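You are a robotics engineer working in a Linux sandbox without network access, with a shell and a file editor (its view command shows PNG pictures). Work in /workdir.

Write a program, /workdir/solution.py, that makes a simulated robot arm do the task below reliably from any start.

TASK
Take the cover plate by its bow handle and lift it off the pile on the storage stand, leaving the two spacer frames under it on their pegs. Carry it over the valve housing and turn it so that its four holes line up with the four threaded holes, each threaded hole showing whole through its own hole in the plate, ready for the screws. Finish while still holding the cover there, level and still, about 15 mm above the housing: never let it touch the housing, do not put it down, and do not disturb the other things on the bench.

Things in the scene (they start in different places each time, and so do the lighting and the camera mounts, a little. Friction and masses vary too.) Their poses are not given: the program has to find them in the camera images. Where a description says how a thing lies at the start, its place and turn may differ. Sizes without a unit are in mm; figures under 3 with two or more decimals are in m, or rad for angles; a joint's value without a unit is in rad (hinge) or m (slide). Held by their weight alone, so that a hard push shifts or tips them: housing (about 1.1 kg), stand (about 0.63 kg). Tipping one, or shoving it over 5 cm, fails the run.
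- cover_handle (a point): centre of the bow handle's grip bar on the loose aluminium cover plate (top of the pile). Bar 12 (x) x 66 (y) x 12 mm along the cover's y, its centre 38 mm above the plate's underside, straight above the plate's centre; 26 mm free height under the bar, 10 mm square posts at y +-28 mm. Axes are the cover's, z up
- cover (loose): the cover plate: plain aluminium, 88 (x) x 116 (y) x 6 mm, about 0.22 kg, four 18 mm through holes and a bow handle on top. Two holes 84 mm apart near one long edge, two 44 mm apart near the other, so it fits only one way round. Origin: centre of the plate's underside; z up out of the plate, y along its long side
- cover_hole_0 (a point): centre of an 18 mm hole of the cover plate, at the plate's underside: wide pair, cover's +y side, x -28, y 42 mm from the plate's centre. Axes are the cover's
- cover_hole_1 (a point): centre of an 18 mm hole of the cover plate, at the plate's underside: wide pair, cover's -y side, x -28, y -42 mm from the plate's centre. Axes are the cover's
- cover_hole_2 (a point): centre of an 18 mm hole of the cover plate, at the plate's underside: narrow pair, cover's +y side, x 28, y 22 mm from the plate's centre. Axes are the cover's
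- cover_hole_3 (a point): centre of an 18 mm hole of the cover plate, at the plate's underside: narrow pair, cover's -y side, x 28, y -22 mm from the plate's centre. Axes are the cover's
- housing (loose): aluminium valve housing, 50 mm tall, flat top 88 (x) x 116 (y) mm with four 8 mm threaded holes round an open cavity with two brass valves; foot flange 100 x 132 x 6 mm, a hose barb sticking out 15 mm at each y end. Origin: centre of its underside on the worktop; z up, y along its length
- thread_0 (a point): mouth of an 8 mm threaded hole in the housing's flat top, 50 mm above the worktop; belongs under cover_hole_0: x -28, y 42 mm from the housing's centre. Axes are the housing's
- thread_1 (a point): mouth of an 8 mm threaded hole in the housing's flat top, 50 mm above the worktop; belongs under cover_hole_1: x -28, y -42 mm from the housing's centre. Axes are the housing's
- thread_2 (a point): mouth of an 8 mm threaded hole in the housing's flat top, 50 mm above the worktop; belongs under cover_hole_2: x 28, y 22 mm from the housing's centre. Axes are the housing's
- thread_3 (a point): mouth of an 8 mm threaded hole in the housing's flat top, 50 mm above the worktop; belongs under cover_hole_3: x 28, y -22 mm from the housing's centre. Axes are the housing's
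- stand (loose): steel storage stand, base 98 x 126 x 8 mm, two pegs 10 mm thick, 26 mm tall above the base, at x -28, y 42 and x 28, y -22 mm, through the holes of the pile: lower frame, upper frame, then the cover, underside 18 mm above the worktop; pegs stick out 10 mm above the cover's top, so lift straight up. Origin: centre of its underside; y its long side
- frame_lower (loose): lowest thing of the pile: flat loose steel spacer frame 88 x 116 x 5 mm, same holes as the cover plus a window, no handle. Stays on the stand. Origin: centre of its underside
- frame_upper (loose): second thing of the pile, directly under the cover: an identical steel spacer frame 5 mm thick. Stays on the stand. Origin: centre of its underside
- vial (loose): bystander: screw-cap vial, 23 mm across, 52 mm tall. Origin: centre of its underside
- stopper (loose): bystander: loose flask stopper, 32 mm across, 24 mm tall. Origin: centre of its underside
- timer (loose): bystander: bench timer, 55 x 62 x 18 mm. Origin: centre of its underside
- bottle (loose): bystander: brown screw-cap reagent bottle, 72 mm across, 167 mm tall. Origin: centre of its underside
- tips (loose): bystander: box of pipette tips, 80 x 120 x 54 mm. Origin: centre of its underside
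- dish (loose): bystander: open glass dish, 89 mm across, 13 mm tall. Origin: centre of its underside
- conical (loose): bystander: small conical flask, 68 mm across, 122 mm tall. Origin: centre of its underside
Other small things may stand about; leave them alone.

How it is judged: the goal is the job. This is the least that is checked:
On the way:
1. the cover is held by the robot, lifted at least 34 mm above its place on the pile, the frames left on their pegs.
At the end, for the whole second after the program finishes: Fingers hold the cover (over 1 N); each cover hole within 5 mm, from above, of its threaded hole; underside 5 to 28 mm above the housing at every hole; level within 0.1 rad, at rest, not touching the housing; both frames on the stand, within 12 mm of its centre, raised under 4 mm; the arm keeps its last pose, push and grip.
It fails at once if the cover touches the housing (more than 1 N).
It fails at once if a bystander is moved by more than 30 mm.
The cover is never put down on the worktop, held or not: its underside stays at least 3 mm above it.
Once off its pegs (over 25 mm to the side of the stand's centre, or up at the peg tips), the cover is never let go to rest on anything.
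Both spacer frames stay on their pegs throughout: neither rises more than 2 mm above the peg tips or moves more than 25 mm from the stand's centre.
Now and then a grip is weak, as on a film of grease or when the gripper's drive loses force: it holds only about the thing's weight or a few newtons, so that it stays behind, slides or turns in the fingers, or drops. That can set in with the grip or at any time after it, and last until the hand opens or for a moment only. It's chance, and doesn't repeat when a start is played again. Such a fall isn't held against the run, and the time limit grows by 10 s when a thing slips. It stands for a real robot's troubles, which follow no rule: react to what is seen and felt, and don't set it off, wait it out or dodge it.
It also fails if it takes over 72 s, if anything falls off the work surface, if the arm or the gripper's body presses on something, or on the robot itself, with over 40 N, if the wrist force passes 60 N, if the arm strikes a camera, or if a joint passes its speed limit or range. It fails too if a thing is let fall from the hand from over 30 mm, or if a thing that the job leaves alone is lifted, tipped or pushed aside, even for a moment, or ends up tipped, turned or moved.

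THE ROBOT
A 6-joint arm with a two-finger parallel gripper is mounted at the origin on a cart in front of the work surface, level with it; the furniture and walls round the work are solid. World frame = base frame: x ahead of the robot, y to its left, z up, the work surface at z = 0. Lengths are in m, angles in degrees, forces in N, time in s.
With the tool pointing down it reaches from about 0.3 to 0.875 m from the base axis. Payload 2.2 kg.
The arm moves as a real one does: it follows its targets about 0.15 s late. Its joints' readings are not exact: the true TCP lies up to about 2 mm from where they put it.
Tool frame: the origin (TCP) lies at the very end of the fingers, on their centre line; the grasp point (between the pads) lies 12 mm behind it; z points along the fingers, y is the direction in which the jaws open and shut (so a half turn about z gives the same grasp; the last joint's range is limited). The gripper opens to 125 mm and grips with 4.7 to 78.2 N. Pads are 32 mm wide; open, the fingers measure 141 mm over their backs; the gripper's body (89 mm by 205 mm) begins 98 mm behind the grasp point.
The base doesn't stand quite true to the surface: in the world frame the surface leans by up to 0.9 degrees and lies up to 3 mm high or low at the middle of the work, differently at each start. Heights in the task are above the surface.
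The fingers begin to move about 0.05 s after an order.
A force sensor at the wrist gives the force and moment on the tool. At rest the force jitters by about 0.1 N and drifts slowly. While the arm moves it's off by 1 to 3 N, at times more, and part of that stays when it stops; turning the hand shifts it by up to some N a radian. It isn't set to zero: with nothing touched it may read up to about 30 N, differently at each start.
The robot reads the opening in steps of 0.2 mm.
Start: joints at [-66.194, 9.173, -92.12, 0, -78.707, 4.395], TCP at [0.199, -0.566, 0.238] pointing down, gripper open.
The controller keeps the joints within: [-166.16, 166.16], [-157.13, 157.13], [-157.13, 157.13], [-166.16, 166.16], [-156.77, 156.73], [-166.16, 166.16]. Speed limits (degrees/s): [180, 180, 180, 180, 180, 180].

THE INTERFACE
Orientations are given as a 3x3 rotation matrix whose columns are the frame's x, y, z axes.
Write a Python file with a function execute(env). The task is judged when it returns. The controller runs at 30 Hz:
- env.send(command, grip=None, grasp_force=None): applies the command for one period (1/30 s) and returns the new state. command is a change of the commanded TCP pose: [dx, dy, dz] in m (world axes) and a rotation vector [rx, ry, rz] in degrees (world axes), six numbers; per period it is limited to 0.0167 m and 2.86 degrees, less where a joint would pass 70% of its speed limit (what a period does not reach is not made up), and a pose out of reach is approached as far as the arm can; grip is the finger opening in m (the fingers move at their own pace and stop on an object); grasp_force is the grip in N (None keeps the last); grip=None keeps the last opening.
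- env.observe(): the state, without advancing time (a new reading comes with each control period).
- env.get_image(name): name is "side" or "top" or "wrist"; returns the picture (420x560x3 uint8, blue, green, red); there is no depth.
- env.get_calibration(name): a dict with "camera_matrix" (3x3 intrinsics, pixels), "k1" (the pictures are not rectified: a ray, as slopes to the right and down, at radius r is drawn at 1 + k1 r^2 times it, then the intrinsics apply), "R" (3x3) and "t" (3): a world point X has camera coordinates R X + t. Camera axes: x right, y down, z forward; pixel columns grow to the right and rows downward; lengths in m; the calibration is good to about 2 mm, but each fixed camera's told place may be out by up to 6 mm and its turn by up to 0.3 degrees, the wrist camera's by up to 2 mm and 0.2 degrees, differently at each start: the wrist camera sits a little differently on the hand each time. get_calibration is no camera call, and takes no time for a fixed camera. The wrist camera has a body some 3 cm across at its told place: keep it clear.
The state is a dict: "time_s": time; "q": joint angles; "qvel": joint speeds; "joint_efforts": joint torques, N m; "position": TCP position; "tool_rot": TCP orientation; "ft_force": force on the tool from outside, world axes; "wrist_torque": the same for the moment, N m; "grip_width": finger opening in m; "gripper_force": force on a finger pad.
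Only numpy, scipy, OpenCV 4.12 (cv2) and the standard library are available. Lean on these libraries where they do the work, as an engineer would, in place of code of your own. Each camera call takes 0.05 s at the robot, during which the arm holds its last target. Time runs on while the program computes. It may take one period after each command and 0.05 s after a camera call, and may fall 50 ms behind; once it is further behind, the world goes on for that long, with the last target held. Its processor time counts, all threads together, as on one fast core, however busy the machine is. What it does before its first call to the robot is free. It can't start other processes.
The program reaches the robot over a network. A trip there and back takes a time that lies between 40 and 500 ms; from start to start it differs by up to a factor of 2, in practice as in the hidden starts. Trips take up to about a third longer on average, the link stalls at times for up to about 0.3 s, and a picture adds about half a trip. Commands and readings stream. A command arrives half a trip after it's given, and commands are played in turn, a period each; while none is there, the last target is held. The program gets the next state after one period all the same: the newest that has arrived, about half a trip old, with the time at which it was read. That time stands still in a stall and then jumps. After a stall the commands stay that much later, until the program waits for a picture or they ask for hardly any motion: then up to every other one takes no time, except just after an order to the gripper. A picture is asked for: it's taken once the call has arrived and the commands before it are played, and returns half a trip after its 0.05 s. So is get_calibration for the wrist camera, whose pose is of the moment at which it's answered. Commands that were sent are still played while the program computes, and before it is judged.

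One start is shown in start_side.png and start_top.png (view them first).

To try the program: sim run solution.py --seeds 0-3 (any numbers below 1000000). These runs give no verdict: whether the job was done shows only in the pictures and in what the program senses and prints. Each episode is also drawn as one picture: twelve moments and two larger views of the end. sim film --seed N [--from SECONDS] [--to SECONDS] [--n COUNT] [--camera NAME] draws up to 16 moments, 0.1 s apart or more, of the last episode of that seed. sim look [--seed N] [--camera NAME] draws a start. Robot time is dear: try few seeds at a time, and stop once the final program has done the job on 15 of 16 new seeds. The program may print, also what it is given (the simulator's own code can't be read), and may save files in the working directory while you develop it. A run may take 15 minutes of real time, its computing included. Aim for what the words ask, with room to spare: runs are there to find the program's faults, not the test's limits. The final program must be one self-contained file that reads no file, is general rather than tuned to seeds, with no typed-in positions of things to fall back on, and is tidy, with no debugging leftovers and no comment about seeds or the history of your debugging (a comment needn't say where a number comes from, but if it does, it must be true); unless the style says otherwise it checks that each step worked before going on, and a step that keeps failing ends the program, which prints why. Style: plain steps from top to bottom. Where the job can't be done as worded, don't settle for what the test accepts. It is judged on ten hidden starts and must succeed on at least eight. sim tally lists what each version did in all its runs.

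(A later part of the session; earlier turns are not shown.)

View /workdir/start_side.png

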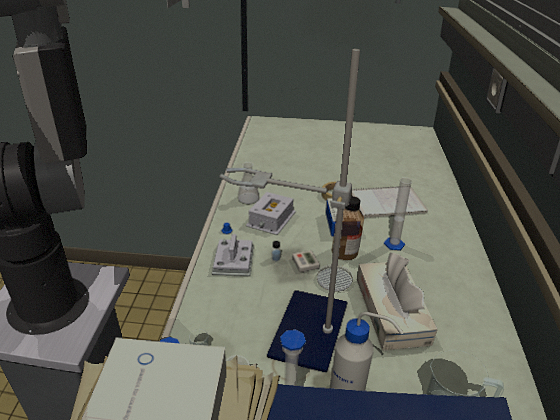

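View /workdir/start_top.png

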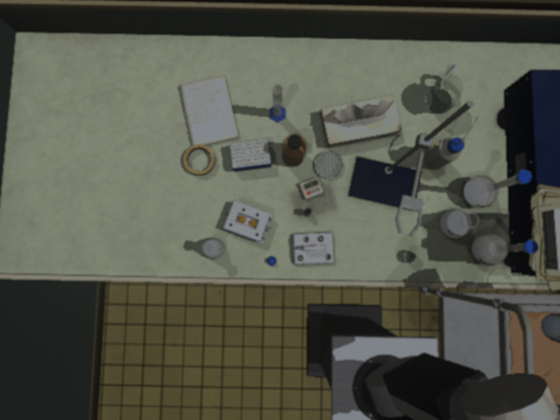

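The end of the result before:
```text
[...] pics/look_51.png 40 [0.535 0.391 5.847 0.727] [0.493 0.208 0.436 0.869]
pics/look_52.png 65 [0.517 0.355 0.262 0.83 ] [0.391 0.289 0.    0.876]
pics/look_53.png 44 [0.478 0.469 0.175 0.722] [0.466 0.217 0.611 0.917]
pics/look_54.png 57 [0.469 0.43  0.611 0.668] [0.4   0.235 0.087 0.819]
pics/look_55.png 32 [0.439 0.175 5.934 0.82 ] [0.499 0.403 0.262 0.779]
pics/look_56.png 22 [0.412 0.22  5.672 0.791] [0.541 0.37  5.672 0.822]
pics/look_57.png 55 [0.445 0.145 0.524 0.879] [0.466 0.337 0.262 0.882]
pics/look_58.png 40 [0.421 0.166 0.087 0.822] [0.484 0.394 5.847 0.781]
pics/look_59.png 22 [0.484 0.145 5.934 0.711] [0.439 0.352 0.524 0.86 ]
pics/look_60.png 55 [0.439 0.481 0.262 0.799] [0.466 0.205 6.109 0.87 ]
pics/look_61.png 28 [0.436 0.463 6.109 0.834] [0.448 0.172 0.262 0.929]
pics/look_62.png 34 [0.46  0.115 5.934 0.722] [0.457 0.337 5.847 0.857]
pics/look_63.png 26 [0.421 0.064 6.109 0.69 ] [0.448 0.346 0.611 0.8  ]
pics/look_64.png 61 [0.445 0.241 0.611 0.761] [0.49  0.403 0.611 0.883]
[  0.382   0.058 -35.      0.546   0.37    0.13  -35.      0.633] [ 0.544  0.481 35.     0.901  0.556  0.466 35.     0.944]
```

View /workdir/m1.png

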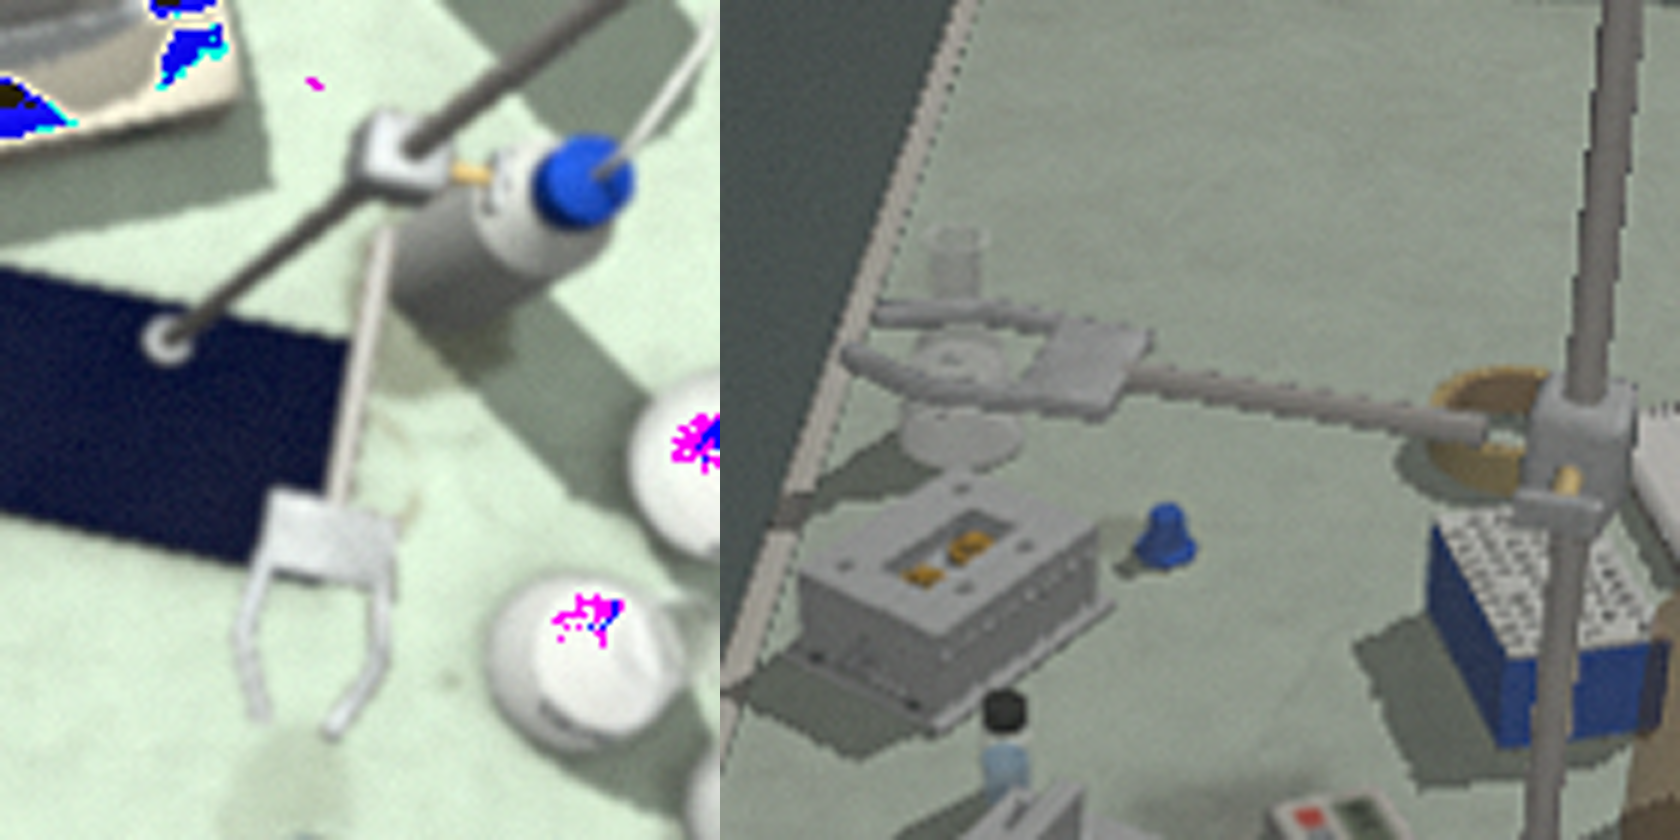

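```bash
cd /workdir; sim look --seed 27; sim look --seed 59; sim look --seed 39; cat > t3.py <<'E'
import pickle,numpy as np,cv2
L,T,H,C=pickle.load(open('d/p1_400_385.pkl','rb'))
D={'top':L[0][3],'side':L[1][3]}
def ray(c,p):
    k=D[c];n=cv2.undistortPoints(np.float64([[p]]),k['camera_matrix'],np.array([k['k1'],0,0,0]))[0,0]
    d=k['R'].T@np.r_[n,1];return -k['R'].T@k['t'],d/np.linalg.norm(d)
def tri(a,b):
    o,d=ray('top',(370+a[0]/6,120+a[1]/6));p,e=ray('side',(200+(b[0]-720)/6,120+b[1]/6))
    s=np.linalg.lstsq(np.c_[d,-e],p-o,rcond=None)[0];return (o+s[0]*d).round(3),(p+s[1]*e).round(3)
for n,a,b in [('tipL',(260,718),(878,313)),('tipR',(330,733),(846,352)),('blockL',(270,492),(1150,332)),('boss',(412,150),(1585,398))]: print(n,*tri(a,b))
i=[cv2.imread(f'pics/look_{k}.png') for k in (31,63,43,65,66,67)]
cv2.imwrite('m1.png',np.vstack([np.hstack(i[:3]),np.hstack(i[3:])]))
E
python3 t3.py
```

View /workdir/m1.png

```text
picture: /workdir/pics/look_65.png
picture: /workdir/pics/look_66.png
picture: /workdir/pics/look_67.png
tipL [0.434 0.053 0.36 ] [0.442 0.054 0.36 ]
tipR [0.429 0.027 0.361] [0.436 0.028 0.361]
blockL [0.519 0.046 0.361] [0.528 0.048 0.362]
boss [ 0.649 -0.007  0.376] [ 0.659 -0.006  0.379]
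```

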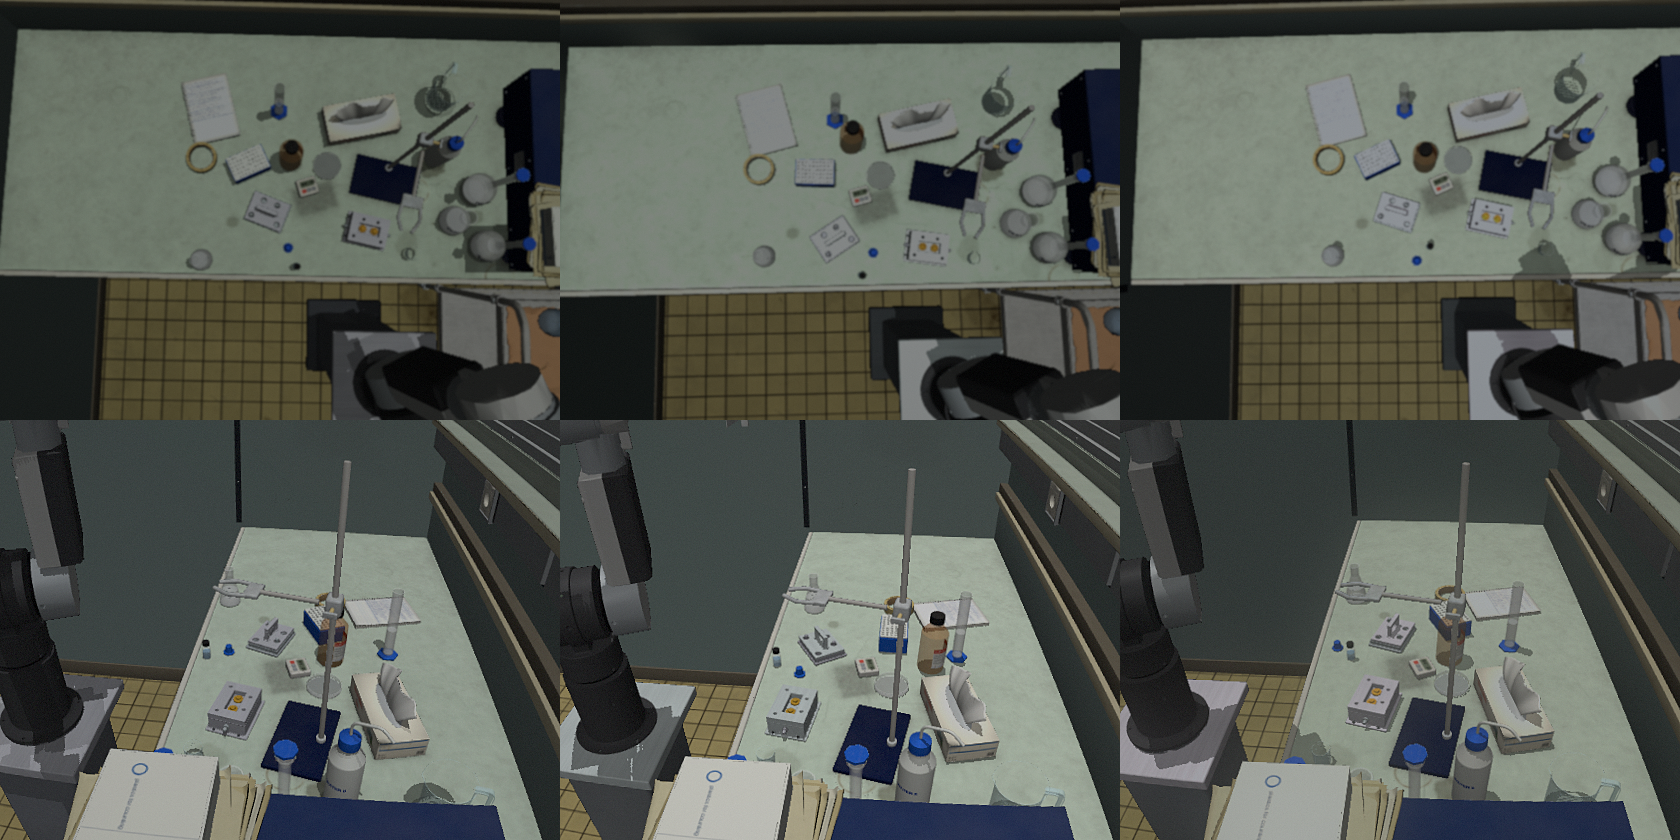

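```bash
cd /workdir; sim film --seed 11 --from 24.3 --to 24.6 --n 1 --camera side; sim film --seed 11 --from 24.3 --to 24.6 --n 1 --camera top; python3 -c "
import pickle,numpy as np
np.set_printoptions(precision=2,suppress=True,linewidth=200)
L,T,H,C=pickle.load(open('d/p1_400_385.pkl','rb'))
P=np.array([t[0] for t in T]);i=[k for k in range(2,len(P)) if (P[k]==P[k-1]).all() and (P[k-1]!=P[k-2]).any()]
for k in i[1:3]:
  for j in range(k-2,k+24,2):s=T[j][2];print(j-k,round(s['time_s'],3),(s['position']-T[k][0])*1e3,s['qvel'],s['ft_force'])
print([round(l[4]['time_s'],2) for l in L])
# wrist centre distance: fit a simple 6R chain
from scipy.optimize import least_squares
q=np.radians([t[2]['q'] for t in T]);X=np.array([t[2]['position'] for t in T]);Z=np.array([t[2]['tool_rot'][:,2] for t in T])
r=X[:,0]*np.cos(q[:,0])+X[:,1]*np.sin(q[:,0]);l=-X[:,0]*np.sin(q[:,0])+X[:,1]*np.cos(q[:,0])
A=np.c_[np.sin(q[:,1]),np.sin(q[:,1]-q[:,2]),np.cos(q[:,1]-q[:,2]),np.ones(len(q))];print(np.linalg.lstsq(A,r,rcond=None)[0]*1e3,l.mean()*1e3)
A=np.c_[np.cos(q[:,1]),np.cos(q[:,1]-q[:,2]),np.sin(q[:,1]-q[:,2]),np.ones(len(q))];print(np.linalg.lstsq(A,X[:,2],rcond=None)[0]*1e3)
"; ls -t pics | head -3
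```

```text
picture: /workdir/pics/part_0_11.png
picture: /workdir/pics/part_1_11.png
-2 11.092 [ 21.36 -40.94 111.4 ] [ 11.54   5.42 -23.97   0.43  28.31  10.49] [-4.43  5.08 -4.28]
0 11.125 [ 19.12 -38.24 102.44] [ 10.08   5.74 -21.14   1.05  22.14   8.39] [-4.44  7.22 -6.65]
2 11.192 [ 15.47 -35.58  89.41] [  5.14   2.99 -11.55  -1.7   15.12   7.12] [-5.42  6.12 -6.78]
4 11.258 [ 15.49 -30.75  81.33] [  8.21   3.78 -11.47   0.4   22.27   8.21] [-2.78  4.39 -2.67]
6 11.367 [ 11.29 -22.41  59.15] [  8.7    8.14 -16.68   0.23  22.2    8.74] [-3.87  6.04 -4.29]
8 11.417 [  8.69 -19.19  47.94] [  8.86   8.44 -14.84   0.15  21.67   8.28] [-5.94  6.14 -5.58]
10 11.483 [  5.82 -14.97  34.61] [  7.46   8.   -11.93  -0.04  19.43   7.35] [-4.85  7.74 -5.45]
12 11.55 [  3.45 -11.35  23.44] [ 6.19  6.96 -9.35  0.15 15.6   6.15] [-4.39  6.76 -6.04]
14 11.633 [ 1.34 -8.03 13.17] [ 3.72  4.74 -5.4  -0.57 10.08  3.8 ] [-3.41  7.17 -4.86]
16 11.7 [ 0.72 -6.51  8.63] [ 1.93  2.38 -2.58 -0.46  5.41  2.07] [-3.38  6.52 -5.79]
18 11.742 [ 0.75 -5.96  7.33] [ 0.79  1.17 -1.05 -0.54  3.26  1.42] [-3.07  6.19 -5.39]
20 11.808 [ 1.27 -5.24  6.85] [ 0.09  0.06  0.04 -0.49  1.76  0.68] [-3.44  6.22 -4.09]
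22 11.875 [ 1.69 -4.86  6.91] [-0.08 -0.   -0.1  -0.09  0.62  0.24] [-3.64  6.09 -3.87]
-2 13.292 [12.72 11.23 85.6 ] [ 0.01 -0.09 -0.1   0.08 -0.17 -0.04] [-3.67  6.24 -3.99]
0 13.358 [12.73 11.22 85.62] [-0.   -0.13 -0.01 -0.02  0.06 -0.  ] [-3.68  6.38 -4.19]
2 13.425 [12.74 11.22 85.63] [-0.   -0.    0.07 -0.1   0.12  0.02] [-3.57  6.32 -4.2 ]
4 13.517 [12.99 11.46 85.33] [-0.   -0.44 -2.15 -0.31  4.54 -0.03] [-3.88  5.71 -2.76]
6 13.583 [13.51 11.83 82.04] [  0.12   0.28 -10.51  -0.51  14.06  -0.12] [-3.28  6.38 -0.96]
8 13.642 [12.55 10.69 73.37] [ -0.12   2.   -19.97   0.22  21.28  -0.62] [-3.62  6.48 -1.65]
10 13.708 [ 9.27  7.19 57.22] [ -0.05   4.04 -25.78   0.16  26.76  -0.82] [-4.47  6.09 -3.41]
12 13.783 [ 5.12  2.26 36.57] [ -0.83   5.58 -24.75   0.06  26.93  -0.81] [-4.17  7.32 -4.06]
14 13.85 [ 1.61 -2.21 20.26] [ -0.66   5.   -18.54   0.18  19.41  -0.64] [-3.33  6.32 -5.89]
16 13.917 [-0.96 -5.49  9.84] [-0.56  2.62 -8.73 -0.19 10.18 -0.46] [-4.26  5.85 -6.92]
18 13.983 [-0.63 -5.68  6.63] [-0.44  0.04 -0.94 -0.17  5.98 -0.19] [-3.73  5.77 -5.43]
20 14.058 [ 1.26 -4.14  7.06] [-0.37 -0.23  0.56 -0.1   2.57 -0.2 ] [-4.    6.82 -3.39]
22 14.125 [ 1.77 -3.91  6.93] [-0.48  0.31 -0.69  0.16  0.24 -0.07] [-3.71  6.44 -4.15]
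[0.53, 1.1, 9.68, 12.95, 15.28, 17.55, 21.23, 23.57, 25.98]
[398.43 529.17   1.32  17.88] -45.548534731797005
[403.13 544.75  -0.59 -52.31]
part_1_11.png
part_0_11.png
look_67.png
```

View /workdir/pics/part_0_11.png

View /workdir/pics/part_1_11.png

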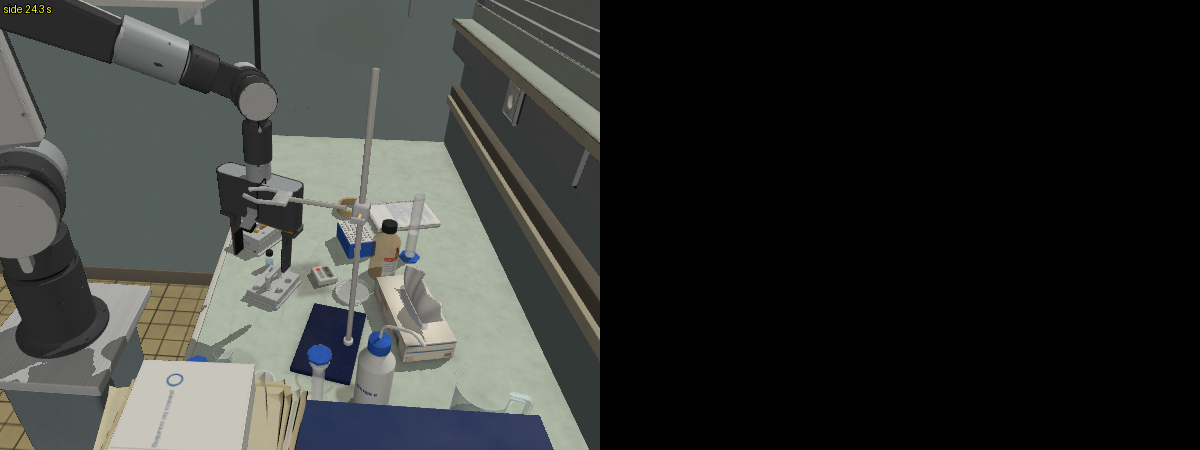

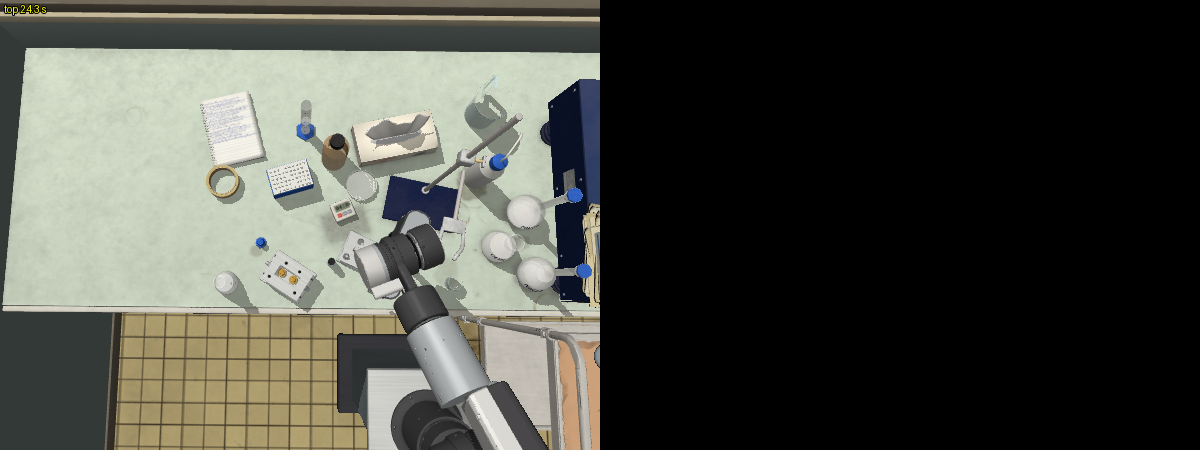

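```bash
cd /workdir; cat > solution.py <<'E'
"""Lift the cover off its stand and hold it lined up 15 mm above the valve housing.

The top camera finds both parts roughly. The wrist camera then measures the housing, the cover
on the pile and the cover in the fingers from nearly the same viewpoint, so that its mounting
error cancels. Poses are 4x4 matrices, in m; a part's frame lies at the centre of its top face.
"""
from collections import namedtuple

import cv2
import numpy as np
from scipy.optimize import least_squares
from scipy.spatial.transform import Rotation

# The parts
HOLES = np.array([[-0.028, 0.042], [-0.028, -0.042], [0.028, 0.022], [0.028, -0.022]])
HALF_PLATE = np.array([0.044, 0.058])
PLATE_THICKNESS = 0.006
HOLE_RADIUS = 0.009
THREAD_RADIUS = 0.004
BAR_WIDTH = 0.012
BAR_HEIGHT = 0.032          # centre of the grip bar above the plate's top face
PILE_TOP = 0.024
HOUSING_TOP = 0.050

# The job
GAP = 0.015                 # under the cover at the end
CARRY_GAP = 0.035           # under the cover on the way, room for a slide in the fingers
TRIAL_LIFT = 0.007          # less than the pegs stick out, so the cover stays on them
GRASP_DEPTH = 0.014         # finger tips beyond the centre of the bar
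WIDE, NARROW = 0.125, 0.036
GRIP_FORCE, FIRM_GRIP_FORCE = 40.0, 75.0
ATTEMPTS = 4

# Limits of the cell: a retort clamp overhangs the right of the work at the height of the wrist
SWING_HEIGHT, SWING_RADIUS = 0.45, 0.36
WORK_HEIGHT = 0.115         # with the TCP below this the gripper's body passes under the clamp
WRIST_MIN_Y = 0.13          # wrist and camera stay to the left of this when the hand is down
DESCENT_MIN_Y = 0.25        # the hand comes down to the left of this
MAX_WRIST_TURN = np.radians(155)
MAX_PUSH = 25.0
RATE = 30


class Failure(Exception):
    """A step cannot be done; the program ends."""


class GripLost(Exception):
    """The cover is not in the fingers; `where` is the pose near which it was left."""

    def __init__(self, reason, where):
        super().__init__(reason)
        self.where = where


# ---------------------------------------------------------------- geometry

def pose(position=(0, 0, 0), turn=(0, 0, 0)):
    """A pose from a position and a rotation vector in degrees."""
    matrix = np.eye(4)
    matrix[:3, :3] = Rotation.from_rotvec(turn, degrees=True).as_matrix()
    matrix[:3, 3] = position
    return matrix


def apply(frame, points):
    return points @ frame[:3, :3].T + frame[:3, 3]


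def relative(frame, other):
    """`other` as seen from `frame`."""
    return np.linalg.inv(frame) @ other


def at_height(frame, z):
    return pose((0, 0, z - frame[2, 3])) @ frame


def bearing(frame):
    return np.arctan2(frame[1, 3], frame[0, 3])


def wrist_turn(tool):
    """Heading of the tool's x axis relative to the arm: about the last joint's angle."""
    return np.angle((tool[0, 0] + 1j * tool[1, 0]) * np.exp(-1j * bearing(tool)))


def tilt(frame):
    return np.degrees(np.arccos(np.clip(frame[2, 2], -1, 1)))


def hole_offsets(frame, other):
    """Where the four holes of `other` lie from those of `frame`, in the axes of `frame`."""
    holes = np.c_[HOLES, np.zeros(4)]
    return apply(relative(frame, other), holes) - holes


def drift(frame, other):
    return np.linalg.norm(hole_offsets(frame, other), axis=1).max()


# ---------------------------------------------------------------- vision

def rims(radius):
    """Edge points of the four holes, as rows of x, y and the edge's direction."""
    angles = np.linspace(0, 2 * np.pi, 32, endpoint=False)
    return np.array([(x + radius * np.cos(a), y + radius * np.sin(a), a + np.pi / 2)
                     for x, y in HOLES for a in angles])


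def outline():
    """Edge points of the rectangle that the cover and the housing's top have in common."""
    x, y = HALF_PLATE
    return np.array([(s * x, v, np.pi / 2) for s in (-1, 1) for v in np.linspace(-0.93, 0.93, 36) * y]
                    + [(u, s * y, 0) for s in (-1, 1) for u in np.linspace(-0.9, 0.9, 28) * x])


THREADS = rims(THREAD_RADIUS)
HOUSING = np.r_[THREADS, outline()]
COVER = np.r_[rims(HOLE_RADIUS), outline()]

Match = namedtuple("Match", "score pose")


def edge_points(edges, along=0.0):
    return np.c_[edges[:, 0] + along * np.cos(edges[:, 2]),
                 edges[:, 1] + along * np.sin(edges[:, 2]), np.zeros(len(edges))]


def camera_pose(calibration):
    world_in_camera = np.eye(4)
    world_in_camera[:3, :3], world_in_camera[:3, 3] = calibration["R"], calibration["t"]
    return np.linalg.inv(world_in_camera)


class Picture:
    """An image with the lens and the pose of the camera that took it."""

    def __init__(self, image, calibration, camera):
        self.image = image.astype(np.float32)
        self.matrix, self.k1 = np.array(calibration["camera_matrix"]), calibration["k1"]
        self.camera = camera
        self.free = np.ones(image.shape[:2], np.float32)

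    def mask_hand(self):
        """Leave out the black hand: the dark region that reaches the lower border."""
        value = self.image.max(axis=2)
        dark = value < 0.42 * np.percentile(value, 80)
        _, labels = cv2.connectedComponents(dark.astype(np.uint8))
        hand = dark & np.isin(labels, labels[-1])
        self.free = 1 - cv2.dilate(hand.astype(np.float32), np.ones((7, 7)))

    def project(self, frame, points):
        seen = apply(relative(self.camera, frame), points)
        ray = seen[..., :2] / seen[..., 2:]
        square = np.minimum((ray ** 2).sum(axis=-1, keepdims=True), 2.0)
        return ray * (1 + self.k1 * square) * np.diag(self.matrix)[:2] + self.matrix[:2, 2]

    def sample(self, pixels):
        """Colours at a grid of pixel positions, and whether each shows the scene."""
        pixels = pixels.astype(np.float32)
        return (cv2.remap(self.image, pixels, None, cv2.INTER_CUBIC, borderMode=cv2.BORDER_REPLICATE),
                cv2.remap(self.free, pixels, None, cv2.INTER_NEAREST))

    def rectify(self, plane, half_size, step):
        """The picture as it falls on a plane: grid points, colours and mask."""
        nx, ny = np.ceil(np.array(half_size) / step).astype(int)
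        x, y = np.meshgrid(np.arange(-nx, nx + 1) * step, np.arange(-ny, ny + 1) * step)
        grid = np.dstack([x, y, np.zeros_like(x)])
        return grid, *self.sample(self.project(plane, grid))


def scan(picture, edges, planes, reach, turns, step, allowed=None):
    """Find a part by the directions of its edges, on any of `planes`, within `reach` of their origin.

    `allowed(grid, colours)` may narrow the places down. The score is 1 for a perfect match.
    """
    border = int(np.linalg.norm(HALF_PLATE) / step) + 1
    templates = []
    for turn in turns:
        cells = np.rint(apply(pose(turn=(0, 0, turn)), edge_points(edges)) / step).astype(int) + border
        doubled = 2 * (edges[:, 2] + np.radians(turn + 90))
        template = np.zeros((2 * border + 1, 2 * border + 1, 2), np.float32)
        np.add.at(template, (cells[:, 1], cells[:, 0]), np.c_[np.cos(doubled), np.sin(doubled)])
        templates.append(template / len(edges))

    best = Match(-1.0, None)
    inner = np.s_[border:-border, border:-border]
    for plane in planes:
        grid, colours, free = picture.rectify(plane, np.array(reach) + border * step, step)
        gx, gy = cv2.Sobel(colours, -1, 1, 0) / 8, cv2.Sobel(colours, -1, 0, 1) / 8
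        weight = free / ((gx * gx + gy * gy).sum(axis=2) + 7.0)
        field = np.dstack([(gx * gx - gy * gy).sum(axis=2) * weight, (2 * gx * gy).sum(axis=2) * weight])
        mask = None if allowed is None else allowed(apply(plane, grid), colours)[inner].astype(np.uint8)
        for turn, template in zip(turns, templates):
            _, score, _, (i, j) = cv2.minMaxLoc(cv2.matchTemplate(field, template, cv2.TM_CCORR), mask)
            if score > best.score:
                best = Match(score, plane @ pose(grid[inner][j, i], (0, 0, turn)))
    return best


def fit(picture, edges, start, spread):
    """Refine a pose until the part's edges lie on edges in the picture.

    `spread` is how far `start` is trusted: three lengths and three angles in its own axes.
    The score is the share of the visible edge points that found an edge within a pixel.
    """
    points, ahead = edge_points(edges), edge_points(edges, 0.001)
    rows = np.arange(len(points))

    def moved(change):
        return start @ pose(*np.split(change * spread, 2))

    change = np.zeros(6)
    for reach in (4.0, 3.0, 2.0, 1.5):
        pixels = picture.project(moved(change), points)
        normals = (picture.project(moved(change), ahead) - pixels)[:, ::-1] * (1, -1)
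        normals /= np.linalg.norm(normals, axis=1, keepdims=True)
        offsets = np.arange(-reach - 0.75, reach + 0.8, 0.25)
        colours, free = picture.sample(pixels[:, None] + offsets[:, None] * normals[:, None])
        slope = np.linalg.norm(colours[:, 4:] - colours[:, :-4], axis=2)
        centre, offsets = slope[:, 1:-1], offsets[3:-3]
        peaks = (centre >= slope[:, :-2]) & (centre > slope[:, 2:]) & (centre > 6)
        merit = peaks * np.sqrt(centre) * np.exp(-(offsets / reach) ** 2)
        choice = merit.argmax(axis=1)
        visible = free[:, free.shape[1] // 2] > 0
        found = visible & peaks[rows, choice]
        targets = pixels + offsets[choice, None] * normals

        def misses(change):
            return ((picture.project(moved(change), points) - targets) * normals).sum(axis=1)[found]

        def residuals(change):
            miss = misses(change)
            return np.r_[np.sign(miss) * np.sqrt(np.log1p((miss / 0.5) ** 2)) / 2, change]

        change = least_squares(residuals, change, method="lm", x_scale=1.0, ftol=1e-4).x
    return Match((abs(misses(change)) < 1).sum() / max(visible.sum(), len(points) / 2), moved(change))


def near_brass(grid, colours):
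    """The places on a rectified picture that have the brass valves close by."""
    blue, _, red = np.moveaxis(colours, 2, 0)
    brass = (red > 1.6 * blue + 10).astype(np.uint8)
    size = int(0.04 / np.linalg.norm(grid[0, 1] - grid[0, 0]))
    return cv2.dilate(brass, np.ones((size, size))) > 0


def survey(env):
    """Rough poses of the housing and the cover, anywhere in the arm's reach on the bench."""
    calibration = env.get_calibration("top")

    def apart_from_housing(grid, _):
        return np.linalg.norm(grid - housing.pose[:3, 3], axis=2) > 0.085

    for _ in range(3):
        picture = Picture(env.get_image("top"), calibration, camera_pose(calibration))
        search = dict(reach=(0.28, 0.7), turns=range(0, 360, 5), step=0.003)
        housing = scan(picture, HOUSING, [pose((0.58, 0, HOUSING_TOP))], allowed=near_brass, **search)
        cover = scan(picture, COVER, [pose((0.58, 0, PILE_TOP))], allowed=apart_from_housing, **search)
        if min(housing.score, cover.score) > 0.45:
            return housing.pose, cover.pose
    raise Failure("the top camera does not show both the housing and the cover")


def measure(arm, name, edges, rough, tilt_spread=0.5):
    """The exact pose of a resting part, from the wrist camera."""
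    for _ in range(3):
        picture = arm.look()
        match = scan(picture, edges, [rough], (0.025, 0.025), range(-8, 9, 2), 0.0012)
        match = fit(picture, edges, match.pose, (0.003, 0.003, 0.005, tilt_spread, tilt_spread, 2))
        print(f"{arm.time:5.1f} s  {name} at {match.pose[:3, 3].round(4)}, match {match.score:.2f}")
        if match.score > 0.55:
            return match.pose
    raise Failure(f"the wrist camera does not show the {name} clearly")


def measure_held(arm, grasp):
    """The tool's pose in the frame of the held cover, and the picture it was measured in.

    Between flat pads the cover can only slide in their plane and swing about the jaw axis.
    """
    for _ in range(2):
        picture = arm.look()
        arm.check_grip()
        expected = arm.tool @ np.linalg.inv(grasp)
        planes = [expected @ pose((0, 0, BAR_HEIGHT - sag), (swing, 0, 0)) @ pose((0, 0, -BAR_HEIGHT))
                  for sag in (0, 0.005, 0.01, 0.015, 0.02) for swing in range(-24, 25, 6)]
        match = scan(picture, COVER, planes, (0.004, 0.02), [0], 0.0015)
        match = fit(picture, COVER, match.pose, (0.002, 0.003, 0.004, 4, 0.5, 0.7))
        print(f"{arm.time:5.1f} s  cover in the hand {drift(expected, match.pose) * 1000:.1f} mm "
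              f"from where it was, match {match.score:.2f}")
        if match.score > 0.5:
            return relative(match.pose, arm.tool), picture
    raise Failure("the wrist camera does not show the held cover clearly")


def sight_threads(picture, cover, housing):
    """Correct the housing's pose by the threads that show through the cover's holes, if enough do."""
    eye = relative(cover, picture.camera)[:3, 3]
    points = apply(relative(cover, housing), edge_points(THREADS))
    holes = np.repeat(HOLES, len(THREADS) // 4, axis=0)
    showing = np.ones(len(THREADS), bool)
    for z in (0, -PLATE_THICKNESS):
        crossing = points + (eye - points) * (z - points[:, 2:]) / (eye[2] - points[:, 2:])
        showing &= np.linalg.norm(crossing[:, :2] - holes, axis=1) < HOLE_RADIUS - 0.001
    if showing.sum() < 24:
        return None
    match = fit(picture, THREADS[showing], housing, (0.002, 0.002, 0.0002, 0.05, 0.05, 0.5))
    return match.pose if match.score > 0.7 else None


def find_fallen(arm, where):
    """The rough pose of a cover that fell near `where`: flat on something, or leaning on it."""
    picture = arm.look()
    x, y = where[:2, 3]
    heights = (PLATE_THICKNESS, PILE_TOP, 0.04, HOUSING_TOP + PLATE_THICKNESS)
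    leans = [(0, 0, 0)] + [(angle * np.cos(a), angle * np.sin(a), 0)
                           for angle in (14, 28) for a in np.radians(range(0, 360, 45))]
    heading = pose(turn=(0, 0, np.degrees(np.arctan2(where[1, 0], where[0, 0]))))
    best = Match(0.0, None)
    for lean in leans:
        for z in heights if not any(lean) else (0.03,):
            plane = pose((x, y, z), lean) @ heading
            match = scan(picture, COVER, [plane], (0.07, 0.07), range(-48, 49, 4), 0.002)
            match = fit(picture, COVER, match.pose, (0.005, 0.005, 0.02, 10, 10, 3))
            best = max(best, match, key=lambda m: m.score)
        if best.score > 0.8:
            break
    if best.score < 0.55 or tilt(best.pose) > 40:
        raise Failure("the fallen cover is not to be seen lying handle up")
    return best.pose


# ---------------------------------------------------------------- the arm

class Arm:
    """Smooth moves and wrist pictures. `tool` is the TCP pose last ordered or, at rest, read."""

    def __init__(self, env):
        self.env = env
        self.cover_in_hand = None
        self.rest()
        self.lens = env.get_calibration("wrist")
        self.state = env.observe()
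        self.tool = self.reading()
        self.camera_mount = relative(self.tool, camera_pose(self.lens))

    @property
    def time(self):
        return self.state["time_s"]

    def reading(self):
        tool = pose(self.state["position"])
        tool[:3, :3] = self.state["tool_rot"]
        return tool

    def wait(self, seconds, **gripper):
        for _ in range(max(1, round(seconds * RATE))):
            self.state = self.env.send(np.zeros(6), **gripper)

    def rest(self):
        self.wait(0.4)

    def look(self):
        """A wrist picture, taken once all commands are played and the arm stands still."""
        for _ in range(5):
            self.rest()
            image = self.env.get_image("wrist")
            self.state = self.env.observe()
            if np.abs(self.state["qvel"]).max() < 1.0:
                self.tool = self.reading()
                picture = Picture(image, self.lens, self.tool @ self.camera_mount)
                picture.mask_hand()
                return picture
        raise Failure("the arm does not come to rest")

    def set_fingers(self, opening, force=None):
        """Open or close, and return the width at which the fingers stop."""
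        self.wait(0.1, grip=opening, grasp_force=force)
        deadline = self.time + 3.0
        while self.time < deadline:
            self.wait(0)
            width = self.state["grip_width"]
            if abs(width - opening) < 0.002 or (opening < width and self.state["gripper_force"] > 2):
                break
        return self.state["grip_width"]

    def check_grip(self):
        if self.cover_in_hand is not None and self.state["grip_width"] < BAR_WIDTH / 2:
            raise GripLost("the cover slipped out of the fingers", self.reading() @ self.cover_in_hand)

    def move(self, goal, speed=0.2, swing=False):
        """Go to `goal` in a straight line or, with `swing`, round the base and close to it."""
        start, force = self.tool, self.state["ft_force"]
        sweep = bearing(goal) - bearing(start)
        heading = sweep + wrist_turn(goal) - wrist_turn(start)
        rest = Rotation.from_matrix(start[:3, :3].T) * Rotation.from_rotvec((0, 0, -heading))
        rest = (rest * Rotation.from_matrix(goal[:3, :3])).as_rotvec(degrees=True)
        travel = goal[:3, 3] - start[:3, 3]
        angle = abs(np.degrees(heading)) + np.linalg.norm(rest)
        steps = int(RATE * max(0.4, 1.5 * np.linalg.norm(travel) / speed, 1.5 * angle / 65))
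        for t in np.arange(1, steps + 1) / steps:
            share = t * t * (3 - 2 * t)
            target = pose(turn=(0, 0, share * np.degrees(heading))) @ start @ pose(turn=share * rest)
            target[:3, 3] = start[:3, 3] + share * travel
            if swing:
                radius = np.interp(share, (0, 1), (np.hypot(*start[:2, 3]), np.hypot(*goal[:2, 3])))
                radius += (SWING_RADIUS - radius) * np.sin(np.pi * share)
                around = bearing(start) + share * sweep
                target[:2, 3] = radius * np.cos(around), radius * np.sin(around)
            turn = Rotation.from_matrix(target[:3, :3] @ self.tool[:3, :3].T).as_rotvec(degrees=True)
            self.state = self.env.send(np.r_[target[:3, 3] - self.tool[:3, 3], turn])
            self.tool = target
            self.check_grip()
            if np.linalg.norm(self.state["ft_force"] - force) > MAX_PUSH:
                raise Failure("the hand ran into something")


# ---------------------------------------------------------------- the steps

def above(housing, gap):
    """The cover's pose when it is lined up with `gap` under it."""
    return housing @ pose((0, 0, gap + PLATE_THICKNESS))


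def plan_grasp(arm, cover, housing):
    """The tool's pose in the cover's frame: across the bar, leaning only if the clamp needs it."""
    def usable(tool):
        wrist_y = apply(tool, np.array([[0, 0, -0.25], arm.camera_mount[:3, 3]]))[:, 1]
        return wrist_y.min() > WRIST_MIN_Y and abs(wrist_turn(tool)) < MAX_WRIST_TURN

    for lean in sorted(range(-30, 31, 2), key=abs):
        for side in (90, -90):
            grasp = (pose((0, 0, BAR_HEIGHT), (180 - lean, 0, 0))
                     @ pose((0, 0, GRASP_DEPTH), (0, 0, -side)))
            if usable(cover @ grasp) and usable(above(housing, GAP) @ grasp):
                return grasp
    raise Failure("no grasp suits both the cover's place and the housing's")


def swing_in(arm, first, second):
    """Rise, swing round over the clutter, and come down between two tool poses."""
    raised = at_height(arm.tool, SWING_HEIGHT)
    raised[:2, 3] *= 0.88
    between = first.copy()
    between[:2, 3] = (first[:2, 3] + second[:2, 3]) / 2
    between[1, 3] = max(between[1, 3], DESCENT_MIN_Y)
    arm.move(raised, speed=0.3)
    arm.move(at_height(between, SWING_HEIGHT), speed=0.35, swing=True)
    arm.move(at_height(between, WORK_HEIGHT), speed=0.3)


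def take_cover(arm, cover, grasp):
    """Come down on the handle and close the fingers on it."""
    tool = cover @ grasp
    arm.wait(0, grip=NARROW)
    arm.move(tool @ pose((0, 0, -0.03)), speed=0.12)
    arm.set_fingers(NARROW)
    arm.look()
    arm.move(tool @ pose((0, 0, -0.025)))
    arm.move(tool, speed=0.05)
    arm.rest()
    arm.set_fingers(0.0, GRIP_FORCE)
    arm.wait(0.3)
    width = arm.state["grip_width"]
    if abs(width - BAR_WIDTH) > 0.003:
        raise GripLost(f"the fingers closed to {width * 1000:.1f} mm, not on the bar", cover)
    arm.cover_in_hand = np.linalg.inv(grasp)


def lift_cover(arm, cover, grasp, housing, on_pegs):
    """Lift a little, see that the cover came along, then lift it clear. Returns the grasp as seen."""
    arm.move(pose(cover[:3, 2] * TRIAL_LIFT) @ arm.tool, speed=0.025)
    held, _ = measure_held(arm, grasp)
    sag = (np.linalg.inv(grasp) - np.linalg.inv(held))[:3, 3] @ -np.linalg.inv(grasp)[:3, 2]
    if -sag > 0.004 and on_pegs:
        arm.move(pose((0, 0, min(0, -sag - TRIAL_LIFT))) @ arm.tool, speed=0.025)
        raise GripLost("the cover stayed behind", cover)
    rise = above(housing, CARRY_GAP)[2, 3] - (arm.tool @ np.linalg.inv(held))[2, 3]
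    arm.move(pose((0, 0, rise)) @ arm.tool, speed=0.08)
    return held


def track_cover(arm, held):
    """Measure the held cover again, and grip harder if it has moved in the fingers."""
    now, picture = measure_held(arm, held)
    moved = drift(np.linalg.inv(held), np.linalg.inv(now))
    if moved > 0.002:
        arm.wait(0, grip=0.0, grasp_force=FIRM_GRIP_FORCE)
    arm.cover_in_hand = np.linalg.inv(now)
    return now, moved <= 0.002, picture


def carry_cover(arm, held, housing):
    """Take the cover to its place high over the housing. Returns the grasp as seen there."""
    held, _, _ = track_cover(arm, held)
    goal = above(housing, CARRY_GAP) @ held
    if goal[2, 3] - arm.tool[2, 3] > 0.004:
        arm.move(at_height(arm.tool, goal[2, 3]), speed=0.08)
    arm.move(goal, speed=0.18)
    held, _, _ = track_cover(arm, held)
    return held


def line_up(arm, held, housing):
    """Lower the cover to its gap and correct it until it is seen lined up, level and steady."""
    for _ in range(6):
        arm.move(above(housing, GAP) @ held, speed=0.04)
        held, steady, picture = track_cover(arm, held)
        cover = arm.tool @ np.linalg.inv(held)
        sighted = sight_threads(picture, cover, housing)
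        if sighted is not None:
            print("sighted", (hole_offsets(housing, sighted) * 1000).round(1).tolist())
            housing = sighted
        offsets = hole_offsets(above(housing, GAP), cover)
        aside, gaps = np.linalg.norm(offsets[:, :2], axis=1).max(), GAP + offsets[:, 2]
        print(f"{arm.time:5.1f} s  holes within {aside * 1000:.1f} mm, "
              f"gap {gaps.min() * 1000:.1f} to {gaps.max() * 1000:.1f} mm, "
              f"threads {'hidden from the camera' if sighted is None else 'seen through the holes'}")
        if steady and aside < 0.0012 and abs(gaps - GAP).max() < 0.002:
            return
    raise Failure("the cover does not settle over the threads")


def let_go(arm):
    """Open the fingers and back away upwards."""
    arm.cover_in_hand = None
    arm.set_fingers(NARROW)
    arm.move(at_height(arm.tool, max(WORK_HEIGHT, arm.tool[2, 3])), speed=0.12)
    arm.wait(0, grip=WIDE)


def do_job(env):
    # 1. Find both parts roughly and choose how to hold the cover.
    arm = Arm(env)
    housing, cover = survey(env)
    grasp = plan_grasp(arm, cover, housing)

    # 2. Measure the housing with the hand almost where it will end up.
    swing_in(arm, housing @ grasp, cover @ grasp)
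    arm.move(above(housing, GAP + 0.01) @ grasp)
    housing = measure(arm, "housing", HOUSING, housing)
    arm.move(at_height(arm.tool, WORK_HEIGHT))

    pile = None
    for _ in range(ATTEMPTS):
        # 3. Measure the cover from just above its handle.
        arm.move(at_height(cover @ grasp, WORK_HEIGHT))
        arm.move(at_height(arm.tool, min(cover[2, 3] + 0.07, WORK_HEIGHT)))
        cover = measure(arm, "cover", COVER, cover, tilt_spread=0.5 if pile is None else 5)
        pile = cover if pile is None else pile
        try:
            # 4. Take it, lift it, carry it over and line it up.
            take_cover(arm, cover, grasp)
            held = lift_cover(arm, cover, grasp, housing, on_pegs=drift(pile, cover) < 0.008)
            held = carry_cover(arm, held, housing)
            line_up(arm, held, housing)
            return
        except GripLost as lost:
            # 5. If the grip fails, find the cover again.
            print(f"{arm.time:5.1f} s  {lost}")
            let_go(arm)
            arm.move(at_height(lost.where @ grasp, WORK_HEIGHT))
            cover = find_fallen(arm, lost.where)
            grasp = plan_grasp(arm, cover, housing)
    raise Failure(f"the grip failed {ATTEMPTS} times")


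def execute(env):
    try:
        do_job(env)
        print("Done: holding the cover lined up over the housing.")
    except Failure as failure:
        print(f"Stopped: {failure}.")
E
cat > t4.py <<'E'
import pickle,glob,time,numpy as np,cv2
from solution import *
np.set_printoptions(precision=2,suppress=True,linewidth=200)
def draw(p,edges,T,k=4):
    uv=p.project(T,edge_points(edges));c=uv.mean(0).astype(int);x0,y0=np.clip(c-[80,100],0,[400,220])
    v=cv2.resize((p.image*(.6+.4*p.free[...,None]))[y0:y0+200,x0:x0+160].astype('u1'),None,fx=k,fy=k,interpolation=cv2.INTER_CUBIC)
    for u in uv:cv2.circle(v,tuple(np.rint((u-[x0,y0]+.5)*k-.5).astype(int).tolist()),1,(0,0,255),-1)
    return v
if __name__=='__main__':
  ims=[]
  for f in sorted(glob.glob('d/p1_*')):
    L,T,H,C=pickle.load(open(f,'rb'))
    class E:
        def get_image(s,n):return L[0][2]
        def get_calibration(s,n):return L[0][3]
    t=time.time();h,c=survey(E());print(h[:3,3]*1e3,c[:3,3]*1e3,time.time()-t)
    for tag,n,im,cal,s in L[3:]:
        p=Picture(im,cal,camera_pose(cal));p.mask_hand();e,r=(HOUSING,h) if tag=='H' else (COVER,c)
        t=time.time();m=scan(p,e,[r],(.025,.025),range(-8,9,2),.0012);m2=fit(p,e,m.pose,(.003,.003,.005,.5,.5,2))
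        print(tag,round(m.score,2),round(m2.score,2),m2.pose[:3,3]*1e3,Rotation.from_matrix(m2.pose[:3,:3]).as_euler('xyz',degrees=True),round(time.time()-t,2))
        ims.append(draw(p,e,m2.pose))
  cv2.imwrite('m1.png',np.hstack([ims[2],ims[5],ims[8],ims[11]])[:, :])
E
python3 t4.py
```

View /workdir/m1.png

```text
[400. 387.  50.] [463. 171.  24.] 1.7524340152740479
H 0.81 0.86 [409.5  385.3   48.52] [  0.    -0.06 -32.59] 0.09
H 0.75 0.96 [408.98 385.76  48.36] [ -0.04  -0.23 -32.51] 0.09
H 0.72 0.91 [408.84 385.96  47.72] [ -0.06  -0.27 -32.55] 0.08
C 0.87 0.93 [475.65 170.3   28.64] [  0.06  -0.11 -25.16] 0.08
C 0.91 0.93 [474.53 170.01  24.82] [  0.06  -0.15 -24.93] 0.07
C 0.85 0.89 [474.37 170.36  23.35] [ -0.12  -0.11 -24.82] 0.08
[448. 393.  50.] [433. 186.  24.] 1.9122424125671387
H 0.76 0.88 [450.6  394.17  56.08] [-0.02  0.08 -8.78] 0.07
H 0.68 0.96 [450.57 394.35  56.99] [ 0.03  0.   -8.58] 0.07
H 0.62 0.9 [450.77 394.74  56.89] [ 0.08  0.07 -8.56] 0.08
C 0.81 0.87 [433.3 189.6  32.5] [  0.01  -0.03 -11.84] 0.05
C 0.76 0.93 [432.46 189.12  29.56] [ -0.07   0.12 -11.7 ] 0.05
C 0.64 0.8 [432.02 189.18  29.09] [  0.12   0.12 -11.45] 0.08
```

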